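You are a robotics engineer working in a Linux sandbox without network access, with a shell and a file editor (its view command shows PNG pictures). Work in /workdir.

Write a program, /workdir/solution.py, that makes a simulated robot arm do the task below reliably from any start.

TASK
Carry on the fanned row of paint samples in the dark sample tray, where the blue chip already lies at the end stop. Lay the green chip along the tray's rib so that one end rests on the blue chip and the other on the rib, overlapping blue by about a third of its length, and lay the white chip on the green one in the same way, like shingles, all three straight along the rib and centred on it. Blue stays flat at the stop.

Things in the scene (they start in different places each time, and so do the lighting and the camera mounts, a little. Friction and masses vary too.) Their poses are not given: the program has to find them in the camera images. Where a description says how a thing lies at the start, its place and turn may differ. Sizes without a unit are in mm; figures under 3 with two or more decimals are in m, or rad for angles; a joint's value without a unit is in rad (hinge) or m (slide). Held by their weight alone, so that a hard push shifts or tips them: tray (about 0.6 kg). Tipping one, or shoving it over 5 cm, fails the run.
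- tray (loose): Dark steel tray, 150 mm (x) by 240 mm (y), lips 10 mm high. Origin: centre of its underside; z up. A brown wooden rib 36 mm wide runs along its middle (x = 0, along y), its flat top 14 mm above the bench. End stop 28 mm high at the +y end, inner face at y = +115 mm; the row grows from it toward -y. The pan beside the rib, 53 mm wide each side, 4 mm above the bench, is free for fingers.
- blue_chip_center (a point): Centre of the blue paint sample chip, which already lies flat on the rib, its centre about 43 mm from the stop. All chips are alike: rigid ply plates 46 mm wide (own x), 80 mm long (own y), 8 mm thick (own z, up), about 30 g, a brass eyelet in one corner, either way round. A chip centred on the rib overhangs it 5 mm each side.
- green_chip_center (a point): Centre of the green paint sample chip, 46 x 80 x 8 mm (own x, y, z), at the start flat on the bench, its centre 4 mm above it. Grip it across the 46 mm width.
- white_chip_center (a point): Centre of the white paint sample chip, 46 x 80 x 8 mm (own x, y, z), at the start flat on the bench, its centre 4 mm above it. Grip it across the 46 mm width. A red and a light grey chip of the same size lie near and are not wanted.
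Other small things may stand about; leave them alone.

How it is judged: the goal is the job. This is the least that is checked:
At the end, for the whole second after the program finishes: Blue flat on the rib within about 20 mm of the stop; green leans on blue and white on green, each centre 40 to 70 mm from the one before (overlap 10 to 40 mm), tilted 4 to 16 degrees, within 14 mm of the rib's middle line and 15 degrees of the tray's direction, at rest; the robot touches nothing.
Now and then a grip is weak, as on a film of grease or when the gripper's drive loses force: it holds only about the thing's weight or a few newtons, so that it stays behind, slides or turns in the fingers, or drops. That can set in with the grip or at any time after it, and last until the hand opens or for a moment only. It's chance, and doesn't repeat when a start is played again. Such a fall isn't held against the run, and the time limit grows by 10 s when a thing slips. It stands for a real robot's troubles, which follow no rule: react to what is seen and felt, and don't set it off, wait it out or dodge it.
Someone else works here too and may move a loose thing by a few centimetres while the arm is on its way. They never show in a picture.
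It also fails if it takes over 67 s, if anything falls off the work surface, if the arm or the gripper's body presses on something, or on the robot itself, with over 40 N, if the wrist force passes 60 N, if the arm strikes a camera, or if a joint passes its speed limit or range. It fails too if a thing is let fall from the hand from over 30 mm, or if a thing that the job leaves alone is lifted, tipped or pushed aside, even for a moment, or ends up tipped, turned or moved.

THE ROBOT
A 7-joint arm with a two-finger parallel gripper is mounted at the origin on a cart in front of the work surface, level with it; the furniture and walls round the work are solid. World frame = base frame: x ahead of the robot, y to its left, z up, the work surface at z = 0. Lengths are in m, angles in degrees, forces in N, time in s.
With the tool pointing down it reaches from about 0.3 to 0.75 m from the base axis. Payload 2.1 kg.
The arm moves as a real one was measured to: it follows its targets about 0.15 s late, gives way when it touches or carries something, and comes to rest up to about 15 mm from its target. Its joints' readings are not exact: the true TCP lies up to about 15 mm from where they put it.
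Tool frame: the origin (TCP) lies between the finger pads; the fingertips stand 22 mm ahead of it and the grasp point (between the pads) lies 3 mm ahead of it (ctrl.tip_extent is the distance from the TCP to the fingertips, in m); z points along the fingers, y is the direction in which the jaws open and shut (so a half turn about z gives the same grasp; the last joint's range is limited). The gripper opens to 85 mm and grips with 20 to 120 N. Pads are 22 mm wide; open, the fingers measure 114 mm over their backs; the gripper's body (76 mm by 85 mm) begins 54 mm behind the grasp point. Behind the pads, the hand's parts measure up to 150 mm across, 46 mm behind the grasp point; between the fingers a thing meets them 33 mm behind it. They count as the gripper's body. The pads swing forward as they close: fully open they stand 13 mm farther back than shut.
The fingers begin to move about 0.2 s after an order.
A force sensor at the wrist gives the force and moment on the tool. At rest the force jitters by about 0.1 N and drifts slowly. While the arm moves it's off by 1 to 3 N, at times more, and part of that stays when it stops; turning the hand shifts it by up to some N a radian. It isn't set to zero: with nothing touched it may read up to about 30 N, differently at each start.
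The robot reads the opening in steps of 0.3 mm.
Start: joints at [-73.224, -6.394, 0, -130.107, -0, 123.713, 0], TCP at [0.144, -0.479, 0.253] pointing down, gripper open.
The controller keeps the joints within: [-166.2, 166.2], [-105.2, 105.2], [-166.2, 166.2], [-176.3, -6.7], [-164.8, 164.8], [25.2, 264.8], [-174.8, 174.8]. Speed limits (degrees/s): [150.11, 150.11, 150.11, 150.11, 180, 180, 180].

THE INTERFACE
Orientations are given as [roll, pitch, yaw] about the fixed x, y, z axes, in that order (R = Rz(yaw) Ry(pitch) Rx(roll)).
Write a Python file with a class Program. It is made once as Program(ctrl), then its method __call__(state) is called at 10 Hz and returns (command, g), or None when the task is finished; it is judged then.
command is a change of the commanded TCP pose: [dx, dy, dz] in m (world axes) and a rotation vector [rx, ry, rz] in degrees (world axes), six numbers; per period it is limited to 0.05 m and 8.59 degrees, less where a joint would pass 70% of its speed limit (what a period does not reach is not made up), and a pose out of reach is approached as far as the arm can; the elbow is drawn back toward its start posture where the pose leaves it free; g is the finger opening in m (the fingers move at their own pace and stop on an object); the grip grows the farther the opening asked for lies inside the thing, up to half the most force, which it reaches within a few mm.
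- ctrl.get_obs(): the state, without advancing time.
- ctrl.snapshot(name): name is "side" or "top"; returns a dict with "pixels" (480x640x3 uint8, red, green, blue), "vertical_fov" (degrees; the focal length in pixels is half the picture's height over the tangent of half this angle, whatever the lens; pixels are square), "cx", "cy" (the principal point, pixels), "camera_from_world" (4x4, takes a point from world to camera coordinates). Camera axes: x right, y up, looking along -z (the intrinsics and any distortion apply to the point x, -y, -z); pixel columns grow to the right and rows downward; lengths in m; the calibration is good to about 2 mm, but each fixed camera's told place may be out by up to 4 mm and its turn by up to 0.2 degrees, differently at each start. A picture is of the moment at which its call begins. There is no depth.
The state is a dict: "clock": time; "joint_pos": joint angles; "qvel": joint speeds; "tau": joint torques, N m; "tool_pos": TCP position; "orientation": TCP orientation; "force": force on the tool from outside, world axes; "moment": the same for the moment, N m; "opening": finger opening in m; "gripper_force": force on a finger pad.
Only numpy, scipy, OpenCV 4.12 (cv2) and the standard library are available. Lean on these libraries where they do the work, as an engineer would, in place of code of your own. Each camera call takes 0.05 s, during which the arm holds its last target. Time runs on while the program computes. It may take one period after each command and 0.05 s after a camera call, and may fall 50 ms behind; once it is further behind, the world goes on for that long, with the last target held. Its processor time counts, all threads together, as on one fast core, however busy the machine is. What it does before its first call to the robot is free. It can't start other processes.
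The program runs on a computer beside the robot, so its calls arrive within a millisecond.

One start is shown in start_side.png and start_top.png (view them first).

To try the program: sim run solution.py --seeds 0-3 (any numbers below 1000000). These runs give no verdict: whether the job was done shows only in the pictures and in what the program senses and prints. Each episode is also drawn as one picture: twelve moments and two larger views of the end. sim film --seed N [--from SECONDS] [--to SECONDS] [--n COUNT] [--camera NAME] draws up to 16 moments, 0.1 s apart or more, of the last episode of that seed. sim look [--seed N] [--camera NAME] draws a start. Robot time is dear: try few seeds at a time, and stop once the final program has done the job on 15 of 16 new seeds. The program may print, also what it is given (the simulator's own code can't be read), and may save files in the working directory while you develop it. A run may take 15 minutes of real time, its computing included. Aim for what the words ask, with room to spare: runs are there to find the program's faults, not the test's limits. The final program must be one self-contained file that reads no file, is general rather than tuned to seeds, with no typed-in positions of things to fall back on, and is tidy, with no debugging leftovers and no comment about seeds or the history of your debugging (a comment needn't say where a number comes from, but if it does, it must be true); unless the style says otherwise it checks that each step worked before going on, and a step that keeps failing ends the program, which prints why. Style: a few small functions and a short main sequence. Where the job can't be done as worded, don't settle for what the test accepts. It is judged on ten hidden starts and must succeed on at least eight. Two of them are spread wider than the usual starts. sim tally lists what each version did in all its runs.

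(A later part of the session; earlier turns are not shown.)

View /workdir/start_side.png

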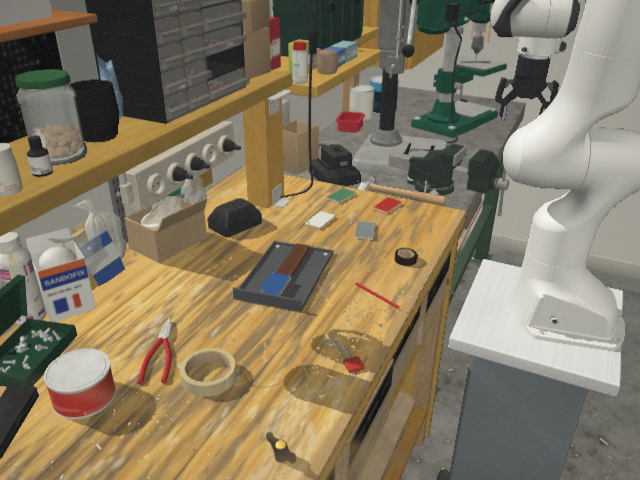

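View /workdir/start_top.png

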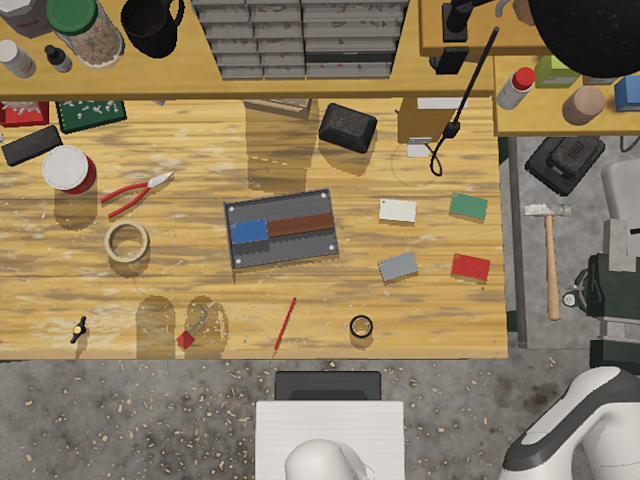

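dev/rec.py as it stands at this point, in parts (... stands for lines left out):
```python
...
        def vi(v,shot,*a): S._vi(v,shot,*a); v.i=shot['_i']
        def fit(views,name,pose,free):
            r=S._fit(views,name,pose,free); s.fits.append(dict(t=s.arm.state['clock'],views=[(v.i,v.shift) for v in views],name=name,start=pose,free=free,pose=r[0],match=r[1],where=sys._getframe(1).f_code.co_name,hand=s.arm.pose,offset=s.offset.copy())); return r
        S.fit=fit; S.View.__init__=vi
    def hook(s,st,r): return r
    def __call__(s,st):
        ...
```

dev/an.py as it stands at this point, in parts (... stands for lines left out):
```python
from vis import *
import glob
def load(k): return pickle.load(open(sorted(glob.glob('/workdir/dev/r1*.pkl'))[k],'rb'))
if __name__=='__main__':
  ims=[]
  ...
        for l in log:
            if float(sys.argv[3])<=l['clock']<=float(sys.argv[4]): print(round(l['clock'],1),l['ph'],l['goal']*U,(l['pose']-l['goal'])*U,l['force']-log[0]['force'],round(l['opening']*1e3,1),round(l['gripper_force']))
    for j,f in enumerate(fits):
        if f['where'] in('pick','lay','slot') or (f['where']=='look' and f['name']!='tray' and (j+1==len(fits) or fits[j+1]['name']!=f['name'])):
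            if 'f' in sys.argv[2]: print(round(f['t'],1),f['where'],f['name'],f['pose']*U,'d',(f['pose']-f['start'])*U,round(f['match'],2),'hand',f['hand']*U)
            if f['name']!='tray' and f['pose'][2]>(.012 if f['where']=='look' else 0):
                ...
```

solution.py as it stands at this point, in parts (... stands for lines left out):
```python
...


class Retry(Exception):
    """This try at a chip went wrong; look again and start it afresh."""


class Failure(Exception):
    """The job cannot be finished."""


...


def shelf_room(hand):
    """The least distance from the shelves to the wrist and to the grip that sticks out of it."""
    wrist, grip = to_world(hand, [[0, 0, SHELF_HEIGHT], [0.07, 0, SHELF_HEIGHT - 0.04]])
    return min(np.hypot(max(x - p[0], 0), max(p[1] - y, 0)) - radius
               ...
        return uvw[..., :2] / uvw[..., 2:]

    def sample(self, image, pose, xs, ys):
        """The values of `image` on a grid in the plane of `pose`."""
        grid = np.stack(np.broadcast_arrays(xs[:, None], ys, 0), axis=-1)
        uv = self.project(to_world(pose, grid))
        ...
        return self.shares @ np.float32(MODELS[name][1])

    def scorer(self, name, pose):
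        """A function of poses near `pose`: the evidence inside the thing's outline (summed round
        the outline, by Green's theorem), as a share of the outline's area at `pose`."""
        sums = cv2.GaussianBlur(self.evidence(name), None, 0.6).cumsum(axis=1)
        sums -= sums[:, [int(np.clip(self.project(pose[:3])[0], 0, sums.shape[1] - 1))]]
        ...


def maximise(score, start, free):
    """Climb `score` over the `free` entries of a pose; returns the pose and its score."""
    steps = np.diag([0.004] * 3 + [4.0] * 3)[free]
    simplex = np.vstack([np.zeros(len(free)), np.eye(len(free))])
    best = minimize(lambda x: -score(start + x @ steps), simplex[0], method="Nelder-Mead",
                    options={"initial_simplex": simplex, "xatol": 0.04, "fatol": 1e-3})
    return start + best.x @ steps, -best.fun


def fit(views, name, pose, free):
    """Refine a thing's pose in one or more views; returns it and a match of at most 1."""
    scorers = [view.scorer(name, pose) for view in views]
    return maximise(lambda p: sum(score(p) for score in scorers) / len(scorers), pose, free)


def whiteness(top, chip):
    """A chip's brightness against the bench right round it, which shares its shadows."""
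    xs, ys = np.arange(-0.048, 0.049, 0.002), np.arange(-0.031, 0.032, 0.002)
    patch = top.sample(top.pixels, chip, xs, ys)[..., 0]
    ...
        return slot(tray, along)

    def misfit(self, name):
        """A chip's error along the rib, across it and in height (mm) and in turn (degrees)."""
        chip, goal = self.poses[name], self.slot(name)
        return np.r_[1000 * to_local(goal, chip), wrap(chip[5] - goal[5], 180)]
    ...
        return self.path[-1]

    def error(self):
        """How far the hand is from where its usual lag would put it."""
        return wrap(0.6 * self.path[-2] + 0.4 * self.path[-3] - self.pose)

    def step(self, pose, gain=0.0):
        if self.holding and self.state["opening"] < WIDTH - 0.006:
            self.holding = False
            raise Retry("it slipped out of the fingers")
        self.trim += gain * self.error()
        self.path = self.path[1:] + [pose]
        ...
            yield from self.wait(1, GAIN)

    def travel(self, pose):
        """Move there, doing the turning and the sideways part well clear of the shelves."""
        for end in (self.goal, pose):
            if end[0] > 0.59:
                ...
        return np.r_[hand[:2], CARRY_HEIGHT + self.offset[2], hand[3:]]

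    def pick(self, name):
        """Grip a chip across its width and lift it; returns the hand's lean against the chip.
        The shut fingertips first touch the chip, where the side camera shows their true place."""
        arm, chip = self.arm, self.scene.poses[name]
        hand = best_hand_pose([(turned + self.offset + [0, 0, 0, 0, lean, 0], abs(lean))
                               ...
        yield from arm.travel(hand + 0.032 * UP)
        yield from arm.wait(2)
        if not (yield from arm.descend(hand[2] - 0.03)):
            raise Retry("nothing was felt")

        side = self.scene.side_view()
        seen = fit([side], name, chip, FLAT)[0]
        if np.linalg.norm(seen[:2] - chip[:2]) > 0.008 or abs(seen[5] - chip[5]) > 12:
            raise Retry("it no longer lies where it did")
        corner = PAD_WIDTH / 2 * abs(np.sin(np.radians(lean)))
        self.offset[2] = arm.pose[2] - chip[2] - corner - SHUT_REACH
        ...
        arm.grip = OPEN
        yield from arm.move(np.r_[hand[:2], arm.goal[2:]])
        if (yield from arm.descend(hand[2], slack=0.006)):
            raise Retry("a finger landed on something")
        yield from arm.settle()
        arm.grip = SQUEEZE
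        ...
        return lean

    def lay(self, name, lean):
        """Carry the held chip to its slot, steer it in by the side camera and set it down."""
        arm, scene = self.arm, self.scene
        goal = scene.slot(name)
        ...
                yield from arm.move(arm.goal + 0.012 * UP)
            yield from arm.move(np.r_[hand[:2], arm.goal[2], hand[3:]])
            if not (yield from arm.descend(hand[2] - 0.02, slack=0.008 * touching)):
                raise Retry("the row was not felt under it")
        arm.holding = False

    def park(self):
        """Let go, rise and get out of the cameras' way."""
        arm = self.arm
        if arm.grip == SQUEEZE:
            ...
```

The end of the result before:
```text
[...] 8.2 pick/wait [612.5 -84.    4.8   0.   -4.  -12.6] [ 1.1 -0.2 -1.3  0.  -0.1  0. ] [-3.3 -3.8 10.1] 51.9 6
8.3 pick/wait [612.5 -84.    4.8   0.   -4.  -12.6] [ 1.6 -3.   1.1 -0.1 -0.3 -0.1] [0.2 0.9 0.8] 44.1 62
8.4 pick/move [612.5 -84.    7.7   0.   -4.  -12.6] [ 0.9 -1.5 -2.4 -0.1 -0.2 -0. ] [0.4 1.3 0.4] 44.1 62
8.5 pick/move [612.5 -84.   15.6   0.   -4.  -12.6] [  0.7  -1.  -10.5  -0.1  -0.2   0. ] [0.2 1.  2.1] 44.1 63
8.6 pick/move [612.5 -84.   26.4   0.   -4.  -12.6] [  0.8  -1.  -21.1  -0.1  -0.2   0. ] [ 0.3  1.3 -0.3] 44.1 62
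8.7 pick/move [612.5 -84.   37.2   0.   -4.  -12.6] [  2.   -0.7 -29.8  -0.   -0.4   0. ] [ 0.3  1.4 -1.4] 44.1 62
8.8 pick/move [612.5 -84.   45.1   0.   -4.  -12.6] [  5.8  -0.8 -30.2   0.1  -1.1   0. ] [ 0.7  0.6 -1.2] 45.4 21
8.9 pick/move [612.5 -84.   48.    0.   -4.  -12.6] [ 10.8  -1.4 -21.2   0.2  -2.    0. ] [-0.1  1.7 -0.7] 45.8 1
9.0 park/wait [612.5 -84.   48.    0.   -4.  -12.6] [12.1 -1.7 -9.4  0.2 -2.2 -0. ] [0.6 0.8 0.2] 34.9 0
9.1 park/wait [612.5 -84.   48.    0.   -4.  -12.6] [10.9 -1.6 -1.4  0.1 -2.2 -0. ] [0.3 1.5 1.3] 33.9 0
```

```bash
cd /workdir; cat > solution.py <<'E'
"""Lay the green and the white paint chip, like shingles, after the blue one in the sample tray.

The top camera finds the things while the arm is parked. The arm hides its own work from above, so
the side camera steers the fingers and the held chip, with heights taken from touch.

A pose is [x, y, z, roll, pitch, yaw] in m and degrees, with its own z up and its own x along the
thing's length. A chip's origin is the centre of its top face; the tray's x points at the end stop.
The hand's origin is midway between the fingertips when they hold a chip; its jaws shut along y.
"""
import itertools

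import cv2
import numpy as np
from scipy.ndimage import map_coordinates
from scipy.optimize import minimize
from scipy.spatial.transform import Rotation

cv2.setNumThreads(1)

LENGTH, WIDTH, THICK = 0.080, 0.046, 0.008
RIB_TOP = 0.014
SLOPE = np.arcsin(THICK / (LENGTH * 2 / 3))                 # of a chip that overlaps by a third
SPACING = THICK / np.sin(SLOPE) / np.cos(SLOPE)
LAID_TOP = RIB_TOP + LENGTH / 2 * np.sin(SLOPE) + THICK
RESTS_ON = {"green": "blue", "white": "green"}
TOLERANCE = np.array([6, 4.5, 4, 5])                        # along, across, up (mm), turn (degrees)

SHUT, OPEN, SQUEEZE = 0.0, WIDTH + 0.024, WIDTH - 0.012     # finger openings
PAD_WIDTH = 0.022
TIP_REACH = 0.0196                                          # TCP to fingertips, holding a chip
SHUT_REACH = 0.022 - TIP_REACH                              # how much farther they reach when shut
GRIP_DEPTH = 0.006                                          # of the fingertips below a chip's top
CARRY_HEIGHT = 0.045
TRIM_GAIN = 0.3                                             # share of the tracking error per period
TOUCH_FORCE = 2.5
PARK = np.array([0.285, 0.0, 0.18])                         # out of both cameras' way
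SHELVES = [(0.72, np.inf), (0.65, -0.30)]                   # fixed furniture: x > first, y < second
SHELF_HEIGHT = 0.29

TRIES = 4                                                   # for each chip
TIME_LIMIT, SLIP_TIME, CHIP_TIME = 67.0, 10.0, 17.0

UP = np.array([0, 0, 1.0, 0, 0, 0])
SLIDE, FLAT, FREE = [0, 1], [0, 1, 5], [0, 1, 2, 3, 4, 5]   # the pose entries that a fit may change


class Retry(Exception):
    """This try at a chip went wrong; look again and start it afresh."""


class Slip(Retry):
    """The chip has left the fingers."""


class Failure(Exception):
    """The job cannot be finished."""


# ---------------------------------------------------------------- geometry

def rotation(pose):
    return Rotation.from_euler("xyz", pose[3:], degrees=True)


def to_world(pose, points):
    return np.asarray(points) @ rotation(pose).as_matrix().T + pose[:3]


def to_local(pose, other):
    return (other[:3] - pose[:3]) @ rotation(pose).as_matrix()


def moved(pose, local):
    return np.r_[to_world(pose, local), pose[3:]]


def pitched(pose, degrees):
    return pose + [0, 0, 0, 0, degrees, 0]


def half_turned(pose):
    return pose * [1, 1, 1, -1, -1, 1] + [0, 0, 0, 0, 0, 180]


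def wrap(angle, period=360):
    return (angle + period / 2) % period - period / 2


def box(xs, ys, zs):
    return np.array(list(itertools.product(xs, ys, zs)))


def twist(hand):
    """The hand's yaw against the arm's direction: about the angle of the last joint."""
    return hand[5] - np.degrees(np.arctan2(hand[1], hand[0]))


def shelf_room(hand):
    """The least distance from the shelves to the wrist and to the grip that sticks out of it."""
    wrist, grip = to_world(hand, [[0, 0, SHELF_HEIGHT], [0.07, 0, SHELF_HEIGHT - 0.04]])
    return min(np.hypot(max(x - p[0], 0), max(p[1] - y, 0)) - radius
               for p, radius in ((wrist, 0.055), (grip, 0.025)) for x, y in SHELVES)


def hand_pose_for(chip, leans, now):
    """The hand pose and lean, either way round a chip, that clear the shelves, suit the last
    joint and need the least leaning and turning."""
    options = []
    for turned, lean in itertools.product((chip, half_turned(chip)), leans):
        hand = pitched(turned, lean)
        hand[5] += wrap(twist(hand)) - twist(hand)
        cost = (abs(lean) + abs(twist(hand) - twist(now)) / 30 + 1000 * (abs(twist(hand)) > 155)
                + 2000 * max(0.025 - shelf_room(hand), 0))
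        options.append((cost, hand, lean))
    return min(options, key=lambda option: option[0])[1:]


# ---------------------------------------------------------------- vision

CHIP_FACE = [box((-LENGTH / 2, LENGTH / 2), (-WIDTH / 2, WIDTH / 2), (0,))]
TRAY_BODY = [box((-0.12, 0.12), (-0.075, 0.075), (0, 0.010)),
             box((0.115, 0.12), (-0.075, 0.075), (0, 0.028))]
# Each thing's boxes, and how much each colour speaks for lying inside their outlines.
# The colours of what may stand in front of the thing count for little.
#                               wood red green blue black white
MODELS = {"tray":  (TRAY_BODY, [-1,  1,  1,    1,   1,    0.5]),
          "blue":  (CHIP_FACE, [-1, -1,  0,    1,  -0.2,  0]),
          "green": (CHIP_FACE, [-1, -1,  1,   -1,  -0.2,  0]),
          "white": (CHIP_FACE, [-1, -1, -1,   -1,  -0.5,  1]),
          "plain": (CHIP_FACE, [-1, -1, -1,   -1,   1,    1])}
BLACK = 4
# The shut fingertips as the side camera sees them, (blackness, box): grey pads between black backs.
FINGERTIPS = [(0.45, box((-PAD_WIDTH / 2, PAD_WIDTH / 2), (-0.007, 0.007), (0.0015, 0.04))),
              (1.0, box((-0.0075, 0.0075), (0.007, 0.0125), (0.0073, 0.04))),
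              (1.0, box((-0.0075, 0.0075), (-0.0125, -0.007), (0.0073, 0.04)))]


def colour_shares(pixels):
    """Sort pixels by hue. Colourless ones lie between black and white, against their surroundings."""
    r, g, b = cv2.split(pixels.astype(np.float32))
    level = np.maximum(np.maximum(r, g), b) + 20
    greenness = (g - 0.65 * r - 0.35 * b) / level           # blind to grey and to the bench's glare
    red = (greenness < -0.12) & (r - b > 0.2 * level)
    wood = (r - b > 0.1 * r + 28) & ~red
    blue = (b - r > 0.17 * level) & (b > g)
    green = (greenness > 0.1) & (g > r) & ~wood & ~blue
    plain = ~(wood | red | green | blue)
    around = np.maximum(cv2.medianBlur(np.ascontiguousarray(pixels[..., 2]), 61), 70)
    pale = np.clip((b / around - 0.5) / 1.6, 0, 1)
    return np.stack([wood, red, green, blue, plain * (1 - pale), plain * pale], axis=-1)


class View:
    """One picture. `shift` corrects the camera's told place: it is added to every world point."""

    def __init__(self, shot, shift=0.0):
        self.pixels, self.shift = shot["pixels"], shift
        self.shares = colour_shares(self.pixels)
        focal = len(self.pixels) / 2 / np.tan(np.radians(shot["vertical_fov"]) / 2)
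        lens = np.array([[focal, 0, -shot["cx"]], [0, -focal, -shot["cy"]], [0, 0, -1]])
        self.matrix = lens @ np.asarray(shot["camera_from_world"])[:3]

    def project(self, points):
        uvw = (points + self.shift) @ self.matrix[:, :3].T + self.matrix[:, 3]
        return uvw[..., :2] / uvw[..., 2:]

    def sample(self, image, pose, xs, ys):
        """The values of `image` on a grid in the plane of `pose`."""
        grid = np.stack(np.broadcast_arrays(xs[:, None], ys, 0), axis=-1)
        return cv2.remap(image, np.float32(self.project(to_world(pose, grid))), None, cv2.INTER_LINEAR)

    def evidence(self, name):
        return self.shares @ np.float32(MODELS[name][1])

    def scorer(self, name, pose):
        """A function of poses near `pose`: the evidence inside the thing's outline (summed round
        the outline, by Green's theorem), as a share of the outline's area at `pose`."""
        sums = cv2.GaussianBlur(self.evidence(name), None, 0.6).cumsum(axis=1)
        sums -= sums[:, [int(np.clip(self.project(pose[:3])[0], 0, sums.shape[1] - 1))]]
        edges, area = [], 0
        for corners in MODELS[name][0]:
            uv = np.float32(self.project(to_world(pose, corners)))
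            hull = cv2.convexHull(uv, returnPoints=False).ravel()
            edges.extend(np.linspace(corners[hull], corners[np.roll(hull, -1)], 60, axis=1))
            area += cv2.contourArea(uv[hull])
        edges = np.array(edges)

        def score(candidate):
            uv = self.project(to_world(candidate, edges))
            middle = (uv[:, 1:] + uv[:, :-1]) / 2
            left = map_coordinates(sums, [middle[..., 1], middle[..., 0] - 0.5], order=1)
            return (left * np.diff(uv[..., 1])).sum() / area
        return score


def maximise(score, start, free):
    """Climb `score` over the `free` entries of a pose; returns the pose and its score."""
    steps = np.diag([0.004] * 3 + [4.0] * 3)[free]
    simplex = np.vstack([np.zeros(len(free)), np.eye(len(free))])
    best = minimize(lambda x: -score(start + x @ steps), simplex[0], method="Nelder-Mead",
                    options={"initial_simplex": simplex, "xatol": 0.04, "fatol": 1e-3})
    return start + best.x @ steps, -best.fun


def fit(views, name, pose, free):
    """Refine a thing's pose in one or more views; returns it and a match of at most 1."""
    scorers = [view.scorer(name, pose) for view in views]
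    return maximise(lambda p: sum(score(p) for score in scorers) / len(scorers), pose, free)


def search(top, name, height, avoid=None):
    """Slide and turn a thing's outline over the whole bench in the top view; returns as `fit`."""
    half = MODELS[name][0][0].max(axis=0)
    cell = half[1] / 8
    xs, ys = np.arange(0.25, 0.75, cell), np.arange(-0.45, 0.5, cell)
    mask = top.sample(np.maximum(top.evidence(name), 0), height * UP, xs, ys)
    if avoid is not None:
        mask[np.hypot(xs[:, None] - avoid[0], ys - avoid[1]) < WIDTH * 0.6] = 0
    dx, dy = np.mgrid[-18:19, -18:19] * cell
    found = []
    for yaw in range(0, 180, 10):
        c, s = np.cos(np.radians(yaw)), np.sin(np.radians(yaw))
        outside = np.maximum(abs(c * dx + s * dy) - half[0], abs(c * dy - s * dx) - half[1])
        inside, rim = outside <= 0, (outside > 0) & (outside < 2.5 * cell)
        match = cv2.filter2D(mask, -1, inside / inside.sum() - rim / rim.sum())
        _, peak, _, (j, i) = cv2.minMaxLoc(match)
        found.append((peak, xs[i], ys[j], height, 0, 0, yaw))
    return fit([top], name, np.array(max(found)[1:]), FLAT)


def locate(top, name, height, avoid=None):
    pose, match = search(top, name, height, avoid)
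    if match < 0.3:
        raise Failure(f"cannot find the {name} one")
    return pose


def whiteness(top, chip):
    """A chip's brightness against the bench right round it, which shares its shadows."""
    xs, ys = np.arange(-0.048, 0.049, 0.002), np.arange(-0.031, 0.032, 0.002)
    patch = top.sample(top.pixels, chip, xs, ys)[..., 0]
    outside = np.maximum(abs(xs[:, None]) - LENGTH / 2, abs(ys) - WIDTH / 2)
    return np.percentile(patch[outside < -0.002], 85) / np.percentile(patch[outside > 0.003], 85)


def fingertip_shift(side, hand):
    """How far the shut fingertips stand, in x and y, from the pose `hand`, whose height is right."""
    drawn = np.zeros(np.multiply(side.pixels.shape[:2], 5), np.uint8)
    far_first = sorted(FINGERTIPS, key=lambda part: -side.matrix[2, :3] @ to_world(hand, part[1].mean(0)))
    for blackness, corners in far_first:
        outline = np.int32(5 * (side.project(to_world(hand, corners)) + 0.5))
        cv2.fillConvexPoly(drawn, cv2.convexHull(outline), 255 * blackness)
    drawn = np.float32(cv2.resize(drawn, None, fx=0.2, fy=0.2, interpolation=cv2.INTER_AREA))
    plane, reach = hand * [1, 1, 1, 0, 0, 0], 28            # the grid and the reach are in mm
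    xs, ys = np.arange(-25 - reach, 35 + reach) / 1000, np.arange(-45 - reach, 30 + reach) / 1000
    template = side.sample(drawn, plane, xs, ys)[reach:-reach, reach:-reach]
    seen = side.sample(side.shares[..., BLACK] ** 2, plane, xs, ys)
    _, match, _, (j, i) = cv2.minMaxLoc(cv2.matchTemplate(seen, template, cv2.TM_CCOEFF_NORMED))
    return (np.array([i, j]) - reach) / 1000 if match > 0.65 else np.zeros(2)


class Scene:
    """Where the things lie, in the top camera's frame. It is made while all chips lie flat."""

    def __init__(self, ctrl):
        self.ctrl, self.poses = ctrl, {}
        top, side = View(ctrl.snapshot("top")), View(ctrl.snapshot("side"))
        one = locate(top, "plain", THICK)
        pair = one, locate(top, "plain", THICK, avoid=one)
        self.grey, self.poses["white"] = sorted(pair, key=lambda chip: whiteness(top, chip))
        self.find_row(top)
        scorers = [(side.scorer(name, pose), pose) for name, pose in self.poses.items()]
        self.side_shift = side.shift = maximise(
            lambda shift: sum(score(pose + shift) for score, pose in scorers) - 200 * shift[2] ** 2,
            np.zeros(6), [0, 1, 2])[0][:3]
        self.tray_from_side = fit([side], "tray", self.poses["tray"], FLAT)[0]

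    def side_view(self):
        return View(self.ctrl.snapshot("side"), self.side_shift)

    def find_row(self, top):
        tray, blue = locate(top, "tray", 0), locate(top, "blue", RIB_TOP + THICK)
        self.poses.update(tray=tray if to_local(tray, blue)[0] > 0 else half_turned(tray),
                          blue=blue, green=locate(top, "green", THICK))

    def look(self):
        """Find everything afresh, however it now lies; the arm must be parked."""
        top, side = views = View(self.ctrl.snapshot("top")), self.side_view()
        self.find_row(top)
        self.tray_from_side = fit([side], "tray", self.poses["tray"], FLAT)[0]
        self.grey = fit([top], "plain", self.grey, FLAT)[0]
        # White stands out on the tray by its brightness, and in a shadow by its lack of colour.
        guesses = [search(top, model, THICK, self.grey)[0] for model in ("white", "plain")]
        for name, starts in (("white", guesses), ("green", [self.poses["green"]])):
            chip, match = max((fit(views, name, start, [0, 1, 2, 5]) for start in starts),
                              key=lambda found: found[1])
            if match < 0:
                raise Failure(f"cannot find the {name} one")
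            if chip[2] < THICK + 0.003:
                chip[2] = THICK
            elif name == "green" and self.white_covers(chip):
                chip[2:5] = LAID_TOP, 0, 0
            else:
                chip = fit(views, name, fit(views, name, chip, FREE)[0], FREE)[0]
                chip[3] *= abs(chip[3]) > 8                 # a smaller roll cannot be told from none
            self.poses[name] = fit([top], name, chip, FLAT)[0]

    def white_covers(self, green):
        x, y, _ = abs(to_local(green, self.poses["white"]))
        return x < LENGTH - 0.005 and y < WIDTH - 0.005 and self.poses["white"][2] > green[2] - 0.006

    def slot(self, name, side=None):
        """Where a chip belongs; given a newer side view, after any move of the tray since."""
        tray = self.poses["tray"]
        along = to_local(tray, self.poses[RESTS_ON[name]])[0] - SPACING
        if side is not None:
            change = fit([side], "tray", self.tray_from_side, FLAT)[0] - self.tray_from_side
            if np.linalg.norm(change[:2]) > 0.005 or abs(change[5]) > 2:
                tray = tray + change
        return pitched(moved(tray, [along, 0, LAID_TOP]), -np.degrees(SLOPE))

    def misfit(self, name):
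        """A chip's error along the rib, across it and in height (mm) and in turn (degrees)."""
        chip, goal = self.poses[name], self.slot(name)
        return np.r_[1000 * to_local(goal, chip), wrap(chip[5] - goal[5], 180)]

    def is_laid(self, name, leeway):
        return np.all(abs(self.misfit(name)) < leeway * TOLERANCE)


# ---------------------------------------------------------------- motion

class Arm:
    """Hand motions in the frame of the joint readings, as generators of one command a period."""

    def __init__(self, state):
        self.read(state)
        self.path = [self.pose] * 3                         # the latest poses asked for, newest last
        self.sent = self.pose
        self.trim = np.zeros(6)                             # makes up for joint friction and sag
        self.grip, self.holding = SHUT, False

    def read(self, state):
        self.state = state
        tcp = np.r_[state["tool_pos"], wrap(np.asarray(state["orientation"]) - [180, 0, 0])]
        self.pose = moved(tcp, [0, 0, -TIP_REACH])

    @property
    def goal(self):
        return self.path[-1]

    def error(self):
        """How far the hand is from where its usual lag would put it."""
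        return wrap(0.6 * self.path[-2] + 0.4 * self.path[-3] - self.pose)

    def step(self, pose, trimming=False):
        if self.holding and self.state["opening"] < WIDTH - 0.006:
            raise Slip("it slipped out of the fingers")
        self.trim += trimming * TRIM_GAIN * self.error()
        self.path = self.path[1:] + [pose]
        old, self.sent = self.sent, pose + self.trim
        shift = to_world(self.sent, [0, 0, TIP_REACH]) - to_world(old, [0, 0, TIP_REACH])
        turn = (rotation(self.sent) * rotation(old).inv()).as_rotvec(degrees=True)
        yield np.r_[shift, turn], self.grip

    def wait(self, periods):
        for _ in range(periods):
            yield from self.step(self.goal)

    def move(self, pose):
        start, change = self.goal, pose - self.goal
        distance, angle = np.linalg.norm(change[:3]), max(*abs(change[3:]), abs(twist(pose) - twist(start)))
        periods = int(10 * max(distance / 0.25, np.sqrt(distance / 0.15), angle / 55)) + 1
        for i in range(1, periods + 1):
            yield from self.step(start + change * (1 - np.cos(np.pi * i / periods)) / 2)

    def travel(self, pose):
        """Move there, doing the turning and the sideways part well clear of the shelves."""
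        for end in (self.goal, pose):
            if end[0] > 0.59:
                yield from self.move(np.r_[0.54, end[1:]])
        yield from self.move(pose)

    def descend(self, lowest, careful_below=-np.inf):
        """Go down slowly to the height `lowest`, or until something is felt, which returns True.
        Under `careful_below`, pause while the hand is off its line."""
        forces, pauses, arrived = [self.state["force"][2]] * 3, 0, 0
        while arrived < 3:
            drop = np.clip(self.goal[2] - lowest, 0, 0.002)
            arrived += drop < 1e-6
            if self.goal[2] < careful_below and np.linalg.norm(self.error()[:2]) > 0.002 and pauses < 10:
                drop, pauses = 0, pauses + 1
            yield from self.step(self.goal - drop * UP, trimming=True)
            if self.state["force"][2] - np.median(forces[-8:]) > TOUCH_FORCE:
                self.path = [self.goal + (self.pose - self.goal) * UP] * 3
                yield from self.wait(1)
                return True
            forces.append(self.state["force"][2])
        return False


# ---------------------------------------------------------------- the job

class Program:
    def __init__(self, ctrl):
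        self.ctrl, self.scene = ctrl, None
        self.arm = Arm(ctrl.get_obs())
        self.offset = np.zeros(6)                           # from the cameras' frame to the arm's
        self.deadline = TIME_LIMIT
        self.steps = self.run()

    def __call__(self, state):
        self.arm.read(state)
        try:
            return next(self.steps, None)
        except Failure as why:
            print("Stopped:", why)
            return None

    def run(self):
        self.scene = Scene(self.ctrl)
        tries = dict.fromkeys(RESTS_ON, 0)
        while name := self.next_chip():
            tries[name] += 1
            if tries[name] > TRIES or self.time_left() < CHIP_TIME - 3:
                raise Failure(f"{name} is not in place, and the tries or the time have run out")
            try:
                lean = yield from self.pick(name)
                yield from self.lay(name, lean)
            except Retry as why:
                print(f"Trying {name} again: {why}")
                if isinstance(why, Slip):
                    self.deadline = TIME_LIMIT + SLIP_TIME
            yield from self.park()
            self.scene.look()
        for name in RESTS_ON:
            print(f"Laid {name}, off by {self.scene.misfit(name).round(1)} (along, across, up, turn)")

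    def time_left(self):
        return self.deadline - self.arm.state["clock"]

    def next_chip(self):
        """The first chip that is not in place. A small error is mended only if that is safe."""
        scene = self.scene
        covered = scene.white_covers(scene.poses["green"])
        for name, chips_left in (("green", 2), ("white", 1)):
            stuck = name == "green" and covered
            if not scene.is_laid(name, 2 if stuck or self.time_left() < chips_left * CHIP_TIME + 6 else 1):
                if stuck:
                    raise Failure("green is out of place under white")
                return name
        return None

    def at_carry_height(self, hand):
        return np.r_[hand[:2], CARRY_HEIGHT + self.offset[2], hand[3:]]

    def pick(self, name):
        """Grip a chip across its width and lift it; returns the hand's lean against the chip.
        The shut fingertips first touch the chip, where the side camera shows their true place."""
        arm, chip = self.arm, self.scene.poses[name]
        hand, lean = hand_pose_for(chip + self.offset, range(-20, 21, 4), arm.goal)
        arm.grip = SHUT
        yield from arm.travel(hand + 0.032 * UP)
        yield from arm.wait(2)
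        if not (yield from arm.descend(hand[2] - 0.03)):
            raise Retry("nothing was felt")

        side = self.scene.side_view()
        seen = fit([side], name, chip, FLAT)[0]
        if np.linalg.norm(seen[:2] - chip[:2]) > 0.008 or abs(seen[5] - chip[5]) > 12:
            raise Retry("it no longer lies where it did")
        corner = PAD_WIDTH / 2 * abs(np.sin(np.radians(lean)))
        self.offset[2] = arm.pose[2] - chip[2] - corner - SHUT_REACH
        self.offset[:2] -= fingertip_shift(side, arm.pose - self.offset)
        hand[:3] = to_world(chip, [0, 0, corner - GRIP_DEPTH]) + self.offset[:3]

        yield from arm.move(arm.goal + 0.008 * UP)
        arm.grip = OPEN
        yield from arm.move(np.r_[hand[:2], arm.goal[2:]])
        if (yield from arm.descend(hand[2], careful_below=hand[2] + 0.006)):
            raise Retry("a finger landed on something")
        arm.grip = SQUEEZE
        yield from arm.wait(5)
        if abs(arm.state["opening"] - WIDTH) > 0.005:
            raise Retry("the fingers did not shut on its width")
        arm.holding = True
        yield from arm.move(self.at_carry_height(arm.goal))
        return lean

    def lay(self, name, lean):
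        """Carry the held chip to its slot, steer it in by the side camera and set it down."""
        arm, scene = self.arm, self.scene
        goal = scene.slot(name)
        hand, _ = hand_pose_for(moved(goal, [0, 0, -GRIP_DEPTH]) + self.offset, [lean], arm.goal)
        yield from arm.travel(self.at_carry_height(hand))
        yield from arm.wait(3)

        for touching in (False, True, True):
            side = scene.side_view()
            expected = goal + wrap(arm.pose - hand) * [1, 1, not touching, 0, 0, 1]
            seen, match = fit([side], name, expected, SLIDE)
            if match < 0:
                seen = expected
            goal = scene.slot(name, side)
            if touching and np.all(abs(to_local(goal, seen)[:2]) < [0.0035, 0.0025]):
                break
            hand[[0, 1, 2, 5]] = (arm.pose + wrap(goal - seen))[[0, 1, 2, 5]]
            if touching:
                yield from arm.move(arm.goal + 0.018 * UP)
            yield from arm.move(np.r_[hand[:2], arm.goal[2], hand[3:]])
            if not (yield from arm.descend(hand[2] - 0.02, careful_below=hand[2] + 0.006)):
                raise Retry("the row was not felt under it")

    def park(self):
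        """Let go, rise and get out of the cameras' way."""
        arm = self.arm
        arm.holding = False
        if arm.grip == SQUEEZE:
            arm.grip = OPEN
            yield from arm.wait(4)
        yield from arm.move(arm.goal + 0.035 * UP)
        yield from arm.travel(np.r_[PARK, 0, 0, np.copysign(90, twist(arm.goal))])
        yield from arm.wait(1)
E
python3 - <<'E'
s=open('/workdir/dev/rec.py').read()
s=s.replace("        S.fit=fit;","""        if not hasattr(S,'_fs'): S._fs=S.fingertip_shift
        def fs(v,h):
            r=S._fs(v,h); p=h+[*r,0,0,0,0]; s.fits.append(dict(t=s.arm.state['clock'],views=[(v.i,v.shift)],name='fingers',start=h,pose=p,match=0,where='pick',hand=s.arm.pose)); return r
        S.fingertip_shift=fs
        S.fit=fit;""")
s=s.replace("    def hook(","""    def next_chip(s):
        r=super().next_chip()
        if s.arm.state['clock']>1: print('  look t',round(s.arm.state['clock'],1),[s.scene.misfit(n).round(1) for n in S.RESTS_ON])
        return r
    def hook(""")
open('/workdir/dev/rec.py','w').write(s)
s=open('/workdir/dev/an.py').read()
s=s.replace("def load(k): return pickle.load(open(sorted(glob.glob('/workdir/dev/r1*.pkl'))[k],'rb'))","def load(k): return pickle.load(open(sorted(glob.glob('/workdir/dev/r1*.pkl'))[k] if k<1000 else glob.glob(f'/workdir/dev/r1*{k}.pkl')[0],'rb'))")
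s=s.replace("(j+1==len(fits) or fits[j+1]['name']!=f['name'])","f['name']!='plain' and len(f['views'])==1")
open('/workdir/dev/an.py','w').write(s)
E
sim run dev/rec.py --seeds 0,1,106,126
```

```text
seed 0: ran (29.41 s, 0.81 s of it while the program computed)
  peaks (forces smoothed over 0.04 s; joint_speed as a share of its limit): {'wrist_N': 9.29, 'joint_speed': 0.47}
  printed:
      grip green t 6.7 offset [-4.  -4.   2.7] yaw 8 lean 0 hand in chip [-0.8 -1.7 -4.6] chip pushed [2.6 0.2 0. ] 43.7 61
      look t 14.6 [array([-1.4, -0.6,  0.7, -1.6]), array([-375.2,  -93.9,   36.7,   31.9])]
      grip white t 20.8 offset [-2.  -8.   3.4] yaw 105 lean 0 hand in chip [ 1.2 -0.7 -4.7] chip pushed [-1.5  0.5  0. ] 43.7 61
      look t 27.7 [array([-0.5, -1.1,  0.1, -1.2]), array([-4. , -0.3,  1. , -1.1])]
    Laid green, off by [-0.5 -1.1  0.1 -1.2] (along, across, up, turn)
    Laid white, off by [-4.  -0.3  1.  -1.1] (along, across, up, turn)
    r1799216680745457816.pkl offset [-2.  -8.   3.4]
seed 1: ran (32.07 s, 0.88 s of it while the program computed)
  peaks (forces smoothed over 0.04 s; joint_speed as a share of its limit): {'wrist_N': 11.33, 'joint_speed': 0.48}
  printed:
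      grip green t 8.1 offset [  6. -14.   3.] yaw 167 lean -4 hand in chip [ 3.4 -2.7 -4.7] chip pushed [-5.6  2.3  0. ] 44.1 61
      look t 16.2 [array([ 0. , -0.9,  0. , -1.6]), array([-255.8,   85. ,   18.6,  -49. ])]
      grip white t 22.9 offset [  4.  -14.    3.6] yaw 56 lean 0 hand in chip [-0.5  2.3 -4.7] chip pushed [ 0.3 -1.3  0. ] 43.7 61
      look t 30.4 [array([ 0.4, -0.9, -0.1, -3.8]), array([ 1.9, -1.5, -0.4, -1.4])]
    Laid green, off by [ 0.4 -0.9 -0.1 -3.8] (along, across, up, turn)
    Laid white, off by [ 1.9 -1.5 -0.4 -1.4] (along, across, up, turn)
    r1799216696396498792.pkl offset [  4.  -14.    3.6]
seed 106: ran (31.89 s, 0.89 s of it while the program computed)
  peaks (forces smoothed over 0.04 s; joint_speed as a share of its limit): {'wrist_N': 9.01, 'joint_speed': 0.5}
  printed:
      grip green t 6.2 offset [ 2.  -5.   2.7] yaw 169 lean 0 hand in chip [ 6.2 -3.2 -4.7] chip pushed [-4.5  2.6  0. ] 43.7 61
      look t 14.9 [array([ 0.8,  1.2, -0.4, -1.8]), array([-306.4,   41.5,   26.3,   12. ])]
      grip white t 21.6 offset [ 3.  -5.   3.8] yaw 101 lean 0 hand in chip [ 1.6  0.  -5.1] chip pushed [-1.9 -0.7  0. ] 43.7 61
      look t 30.1 [array([ 1.4,  1.4, -0.2, -4.3]), array([-2.9, -0.5,  0.2, -2. ])]
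    Laid green, off by [ 1.4  1.4 -0.2 -4.3] (along, across, up, turn)
    Laid white, off by [-2.9 -0.5  0.2 -2. ] (along, across, up, turn)
    r1799216694763231487.pkl offset [ 3.  -5.   3.8]
seed 126: ran (42.54 s, 1.14 s of it while the program computed)
  peaks (forces smoothed over 0.04 s; joint_speed as a share of its limit): {'wrist_N': 9.15, 'joint_speed': 0.52}; upsets: ['green_chip was moved 18 mm at 2.2 s']
  printed:
    Trying green again: it no longer lies where it did
      look t 8.5 [array([-3.548e+02, -2.000e-01,  3.360e+01, -8.730e+01]), array([ 53.6, 181.2, -28.4, -32.2])]
      grip green t 15.3 offset [-1.  -9.   2.9] yaw 19 lean 12 hand in chip [ 0.   3.  -3.6] chip pushed [ 1.5 -4.4  0. ] 43.7 61
      look t 26.1 [array([-0.6,  0.8,  0.2, -1.4]), array([-298.9,  181. ,   25.1,  -31.9])]
      grip white t 33.4 offset [-3.  -4.   3.5] yaw 75 lean 0 hand in chip [-0.6  0.9 -5.3] chip pushed [-0.6 -3.9  0. ] 43.7 61
      look t 40.8 [array([-0.2,  1.2,  0. , -3.4]), array([-2.8, -3.1, -0. , -0.6])]
    Laid green, off by [-0.2  1.2  0.  -3.4] (along, across, up, turn)
    Laid white, off by [-2.8 -3.1 -0.  -0.6] (along, across, up, turn)
    r1799216736006929184.pkl offset [-3.  -4.   3.5]
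seed 0 drawn, picture: /workdir/pics/film_25_0.png
seed 1 drawn, picture: /workdir/pics/film_25_1.png
seed 106 drawn, picture: /workdir/pics/film_25_106.png
seed 126 drawn, picture: /workdir/pics/film_25_126.png
4 run
```

View /workdir/pics/film_25_126.png

```bash
cd /workdir/dev; python3 an.py 6929184,4763231487 pf | grep -v slot
```

View /workdir/dev/m.png

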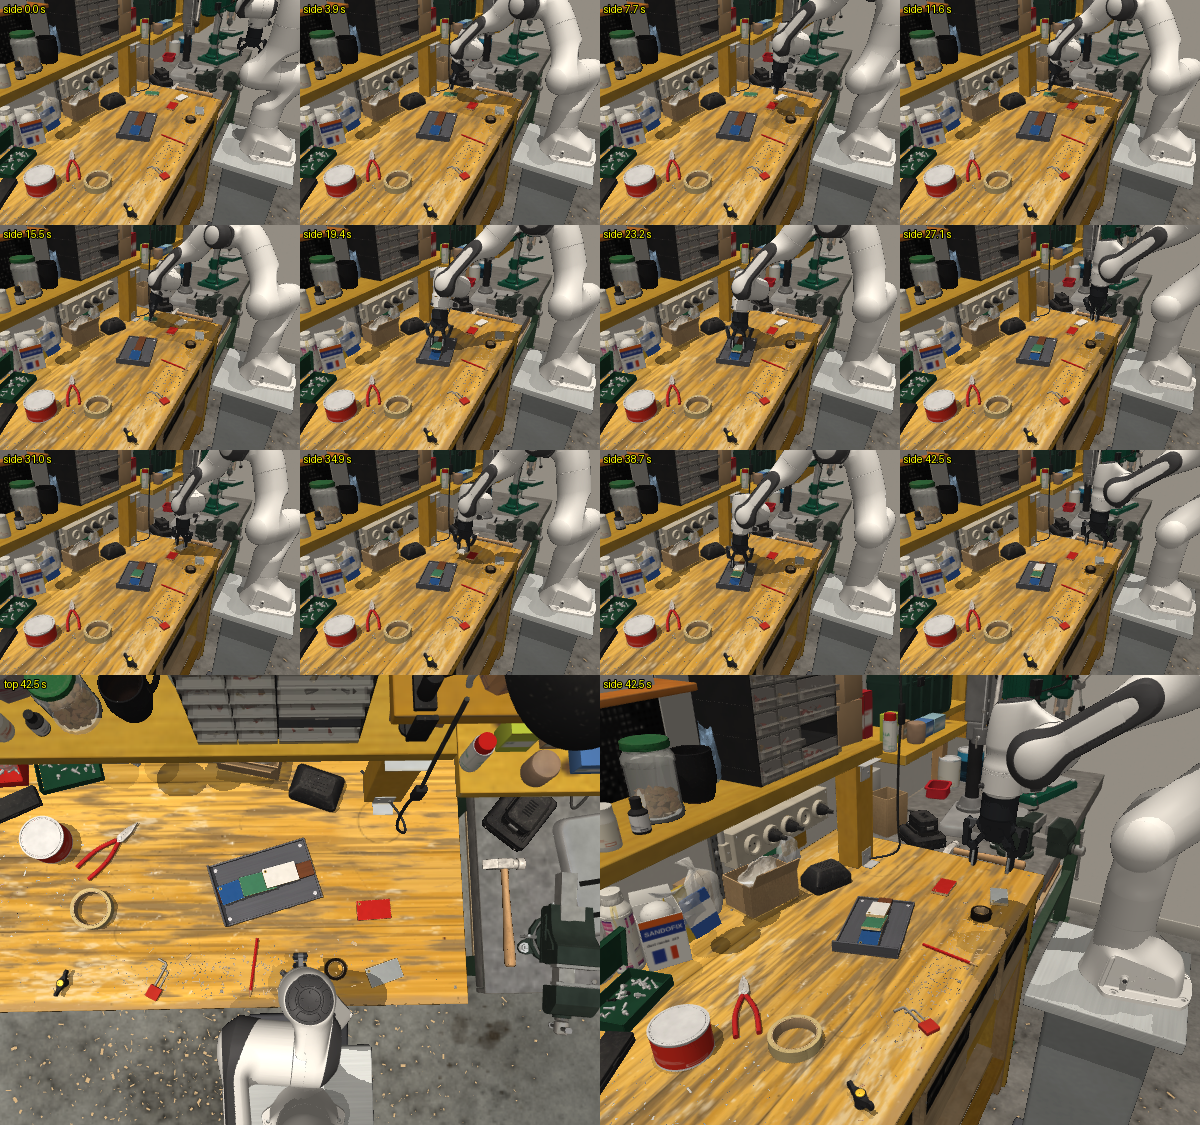

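```text
== 6929184
0.0:pick/travel/move 3.7:pick/wait 3.9:pick/descend 5.3:pick/descend/wait 5.4:park/move 5.9:park/travel/move 8.4:park/wait 8.5:pick/travel/move 11.3:pick/wait 11.5:pick/descend 12.9:pick/descend/wait 13.0:pick/move 13.6:pick/descend 14.8:pick/wait 15.3:pick/move 16.0:lay/travel/move 18.4:lay/wait 18.7:lay/move 18.9:lay/descend 20.6:lay/descend/wait 20.7:lay/move 21.4:lay/descend 23.6:lay/descend/wait 23.7:park/wait 24.1:park/move 24.6:park/travel/move 26.0:park/wait 26.1:pick/travel/move 28.1:pick/wait 28.3:pick/descend 30.0:pick/descend/wait 30.1:pick/move 30.7:pick/descend 32.9:pick/wait 33.4:pick/move 34.0:lay/travel/move 35.6:lay/wait 35.9:lay/move 36.3:lay/descend 38.3:lay/descend/wait 38.4:park/wait 38.8:park/move 39.3:park/travel/move 40.7:park/wait 40.8:
5.4 pick green [ 632.7 -246.2    8.     0.     0.    19.1] d [ 2.6 17.5  0.   0.   0.   1.4] 0.75 hand [ 627.5 -262.5   15.6   -0.8   11.3 -162.6]
8.5 look white [ 457.9 -294.6    8.     0.     0.    74.3] d [ 0.1 -0.   0.   0.   0.  -0.4] 0.87 hand [295.1  -7.6 179.    0.4  -1.3 -92.3]
8.5 look green [ 632.7 -246.2    8.     0.     0.    19.2] d [-0.2 -0.   0.   0.   0.   0. ] 0.8 hand [295.1  -7.6 179.    0.4  -1.3 -92.3]
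13.0 pick green [ 634.  -246.8    8.     0.     0.    20. ] d [ 1.2 -0.6  0.   0.   0.   0.8] 0.61 hand [ 630.2 -245.8   15.6   -0.7   11.2 -161. ]
13.0 pick fingers [ 631.2 -236.8   12.7   -0.7   11.2 -161. ] d [1. 9. 0. 0. 0. 0.] 0 hand [ 630.2 -245.8   15.6   -0.7   11.2 -161. ]
18.7 lay green [535.5  87.7  50.3   0.   -8.6 106.5] d [ 0.1 -5.7  0.   0.   0.   0. ] 0.82 hand [534.1  85.3  47.3   2.   21.3 -73.5]
20.7 lay green [527.9  97.   28.    0.   -8.6 106.4] d [-1.1  1.5  0.   0.   0.   0. ] 0.83 hand [527.6  93.1  24.6  -0.7  21.2 -73.6]
23.7 lay green [530.   95.5  28.    0.   -8.6 106.5] d [-0.3  0.9  0.   0.   0.   0. ] 0.86 hand [530.   90.7  24.6   0.1  20.6 -73.5]
26.1 look white [ 457.8 -294.5    8.     0.     0.    74.5] d [-0.   0.   0.   0.   0.  -0.2] 0.87 hand [298.1   7.  178.8   1.4   1.2 -87.8]
26.1 look green [530.4  95.3  28.1   0.   -7.5 105.1] d [ 0.1 -0.1  0.   0.   0.  -0.3] 0.94 hand [298.1   7.  178.8   1.4   1.2 -87.8]
30.1 pick white [ 459.5 -294.1    8.     0.     0.    75.9] d [1.8 0.4 0.  0.  0.  1.4] 0.25 hand [ 454.7 -302.2   13.9   -0.9    0.3 -105.4]
30.1 pick fingers [ 457.7 -298.2   10.4   -0.9    0.3 -105.4] d [ 2. -5.  0.  0.  0.  0.] 0 hand [ 454.7 -302.2   13.9   -0.9    0.3 -105.4]
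35.9 lay white [545.8  41.4  47.9   0.   -8.6 105.3] d [-5.8  2.6  0.   0.   0.   0. ] 0.77 hand [548.4  35.6  45.4   1.3   6.9 -74.7]
38.4 lay white [548.1  44.5  28.    0.   -8.6 106.5] d [0.1 0.3 0.  0.  0.  0. ] 0.75 hand [550.6  38.5  24.3  -0.    8.8 -73.5]
40.8 look white [550.2  42.5  27.6   0.   -6.6 105.9] d [ 0.   0.1  0.   0.   0.  -0.4] 0.74 hand [297.8   3.1 177.5   1.1   0.7 -88.1]
40.8 look green [530.   95.6  28.    0.    0.  103.1] d [1.4 0.8 0.  0.  0.  0.2] 0.68 hand [297.8   3.1 177.5   1.1   0.7 -88.1]
== 4763231487
0.0:pick/travel/move 2.0:pick/wait 2.2:pick/descend 3.7:pick/descend/wait 3.8:pick/move 4.4:pick/descend 5.7:pick/wait 6.2:pick/move 6.8:lay/travel/move 9.3:lay/wait 9.6:lay/move 9.9:lay/descend 11.6:lay/descend/wait 11.7:park/wait 12.1:park/move 12.6:park/travel/move 14.8:park/wait 14.9:pick/travel/move 16.9:pick/wait 17.1:pick/descend 18.7:pick/descend/wait 18.8:pick/move 19.3:pick/descend 21.1:pick/wait 21.6:pick/move 22.2:lay/travel/move 24.3:lay/wait 24.6:lay/move 24.9:lay/descend 26.8:lay/descend/wait 26.9:park/wait 27.3:park/move 27.8:park/travel/move 30.0:park/wait 30.1:
3.8 pick green [ 431.9 -267.     8.     0.     0.   169.6] d [ 1.3 -0.3  0.   0.   0.   0.7] 0.62 hand [ 430.5 -268.    13.1   -0.4    0.1  -10.8]
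3.8 pick fingers [ 428.5 -263.    10.4   -0.4    0.1  -10.8] d [-2.  5.  0.  0.  0.  0.] 0 hand [ 430.5 -268.    13.1   -0.4    0.1  -10.8]
9.6 lay green [590.5 154.8  48.    0.   -8.6  88.1] d [-2.3  2.4  0.   0.   0.   0. ] 0.71 hand [594.8 148.4  44.8  -0.7  -9.2  88.1]
11.7 lay green [589.7 154.   28.    0.   -8.6  88.4] d [-1.   1.9  0.   0.   0.   0. ] 0.72 hand [595.  145.6  24.4   0.5  -8.6  88.4]
14.9 look white [ 539.8 -206.2    8.     0.     0.   100.5] d [-0.  -0.1  0.   0.   0.  -0. ] 0.67 hand [297.2   6.9 178.4  -0.7  -1.   89.5]
14.9 look green [589.5 153.4  27.7   0.   -8.1  86.7] d [-0.1 -0.2  0.   0.   0.  -0.3] 0.92 hand [297.2   6.9 178.4  -0.7  -1.   89.5]
18.8 pick white [ 540.9 -204.1    8.     0.     0.   101.6] d [1.1 2.1 0.  0.  0.  1. ] 0.47 hand [ 542.5 -211.8   14.2    0.3   -0.2  101.2]
18.8 pick fingers [ 539.5 -206.8   10.4    0.3   -0.2  101.2] d [-1.  0.  0.  0.  0.  0.] 0 hand [ 542.5 -211.8   14.2    0.3   -0.2  101.2]
24.6 lay white [592.8  97.5  47.6   0.   -8.6  88.7] d [-2.4 -0.   0.   0.   0.   0. ] 0.68 hand [598.2  93.4  45.5  -2.1  -8.2  88.7]
26.9 lay white [590.6  99.7  28.    0.   -8.6  88. ] d [-0.3  0.3  0.   0.   0.   0. ] 0.59 hand [596.3  95.4  25.1   0.1  -8.6  88. ]
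30.1 look white [589.8  96.9  27.8   0.   -6.6  86.6] d [-0.6 -0.4  0.   0.   0.  -0.5] 0.89 hand [298.2   7.  177.8  -1.   -0.9  89. ]
30.1 look green [589.3 153.8  28.    0.    0.   84.2] d [ 1.   0.8  0.   0.   0.  -1.7] 0.65 hand [298.2   7.  177.8  -1.   -0.9  89. ]
```

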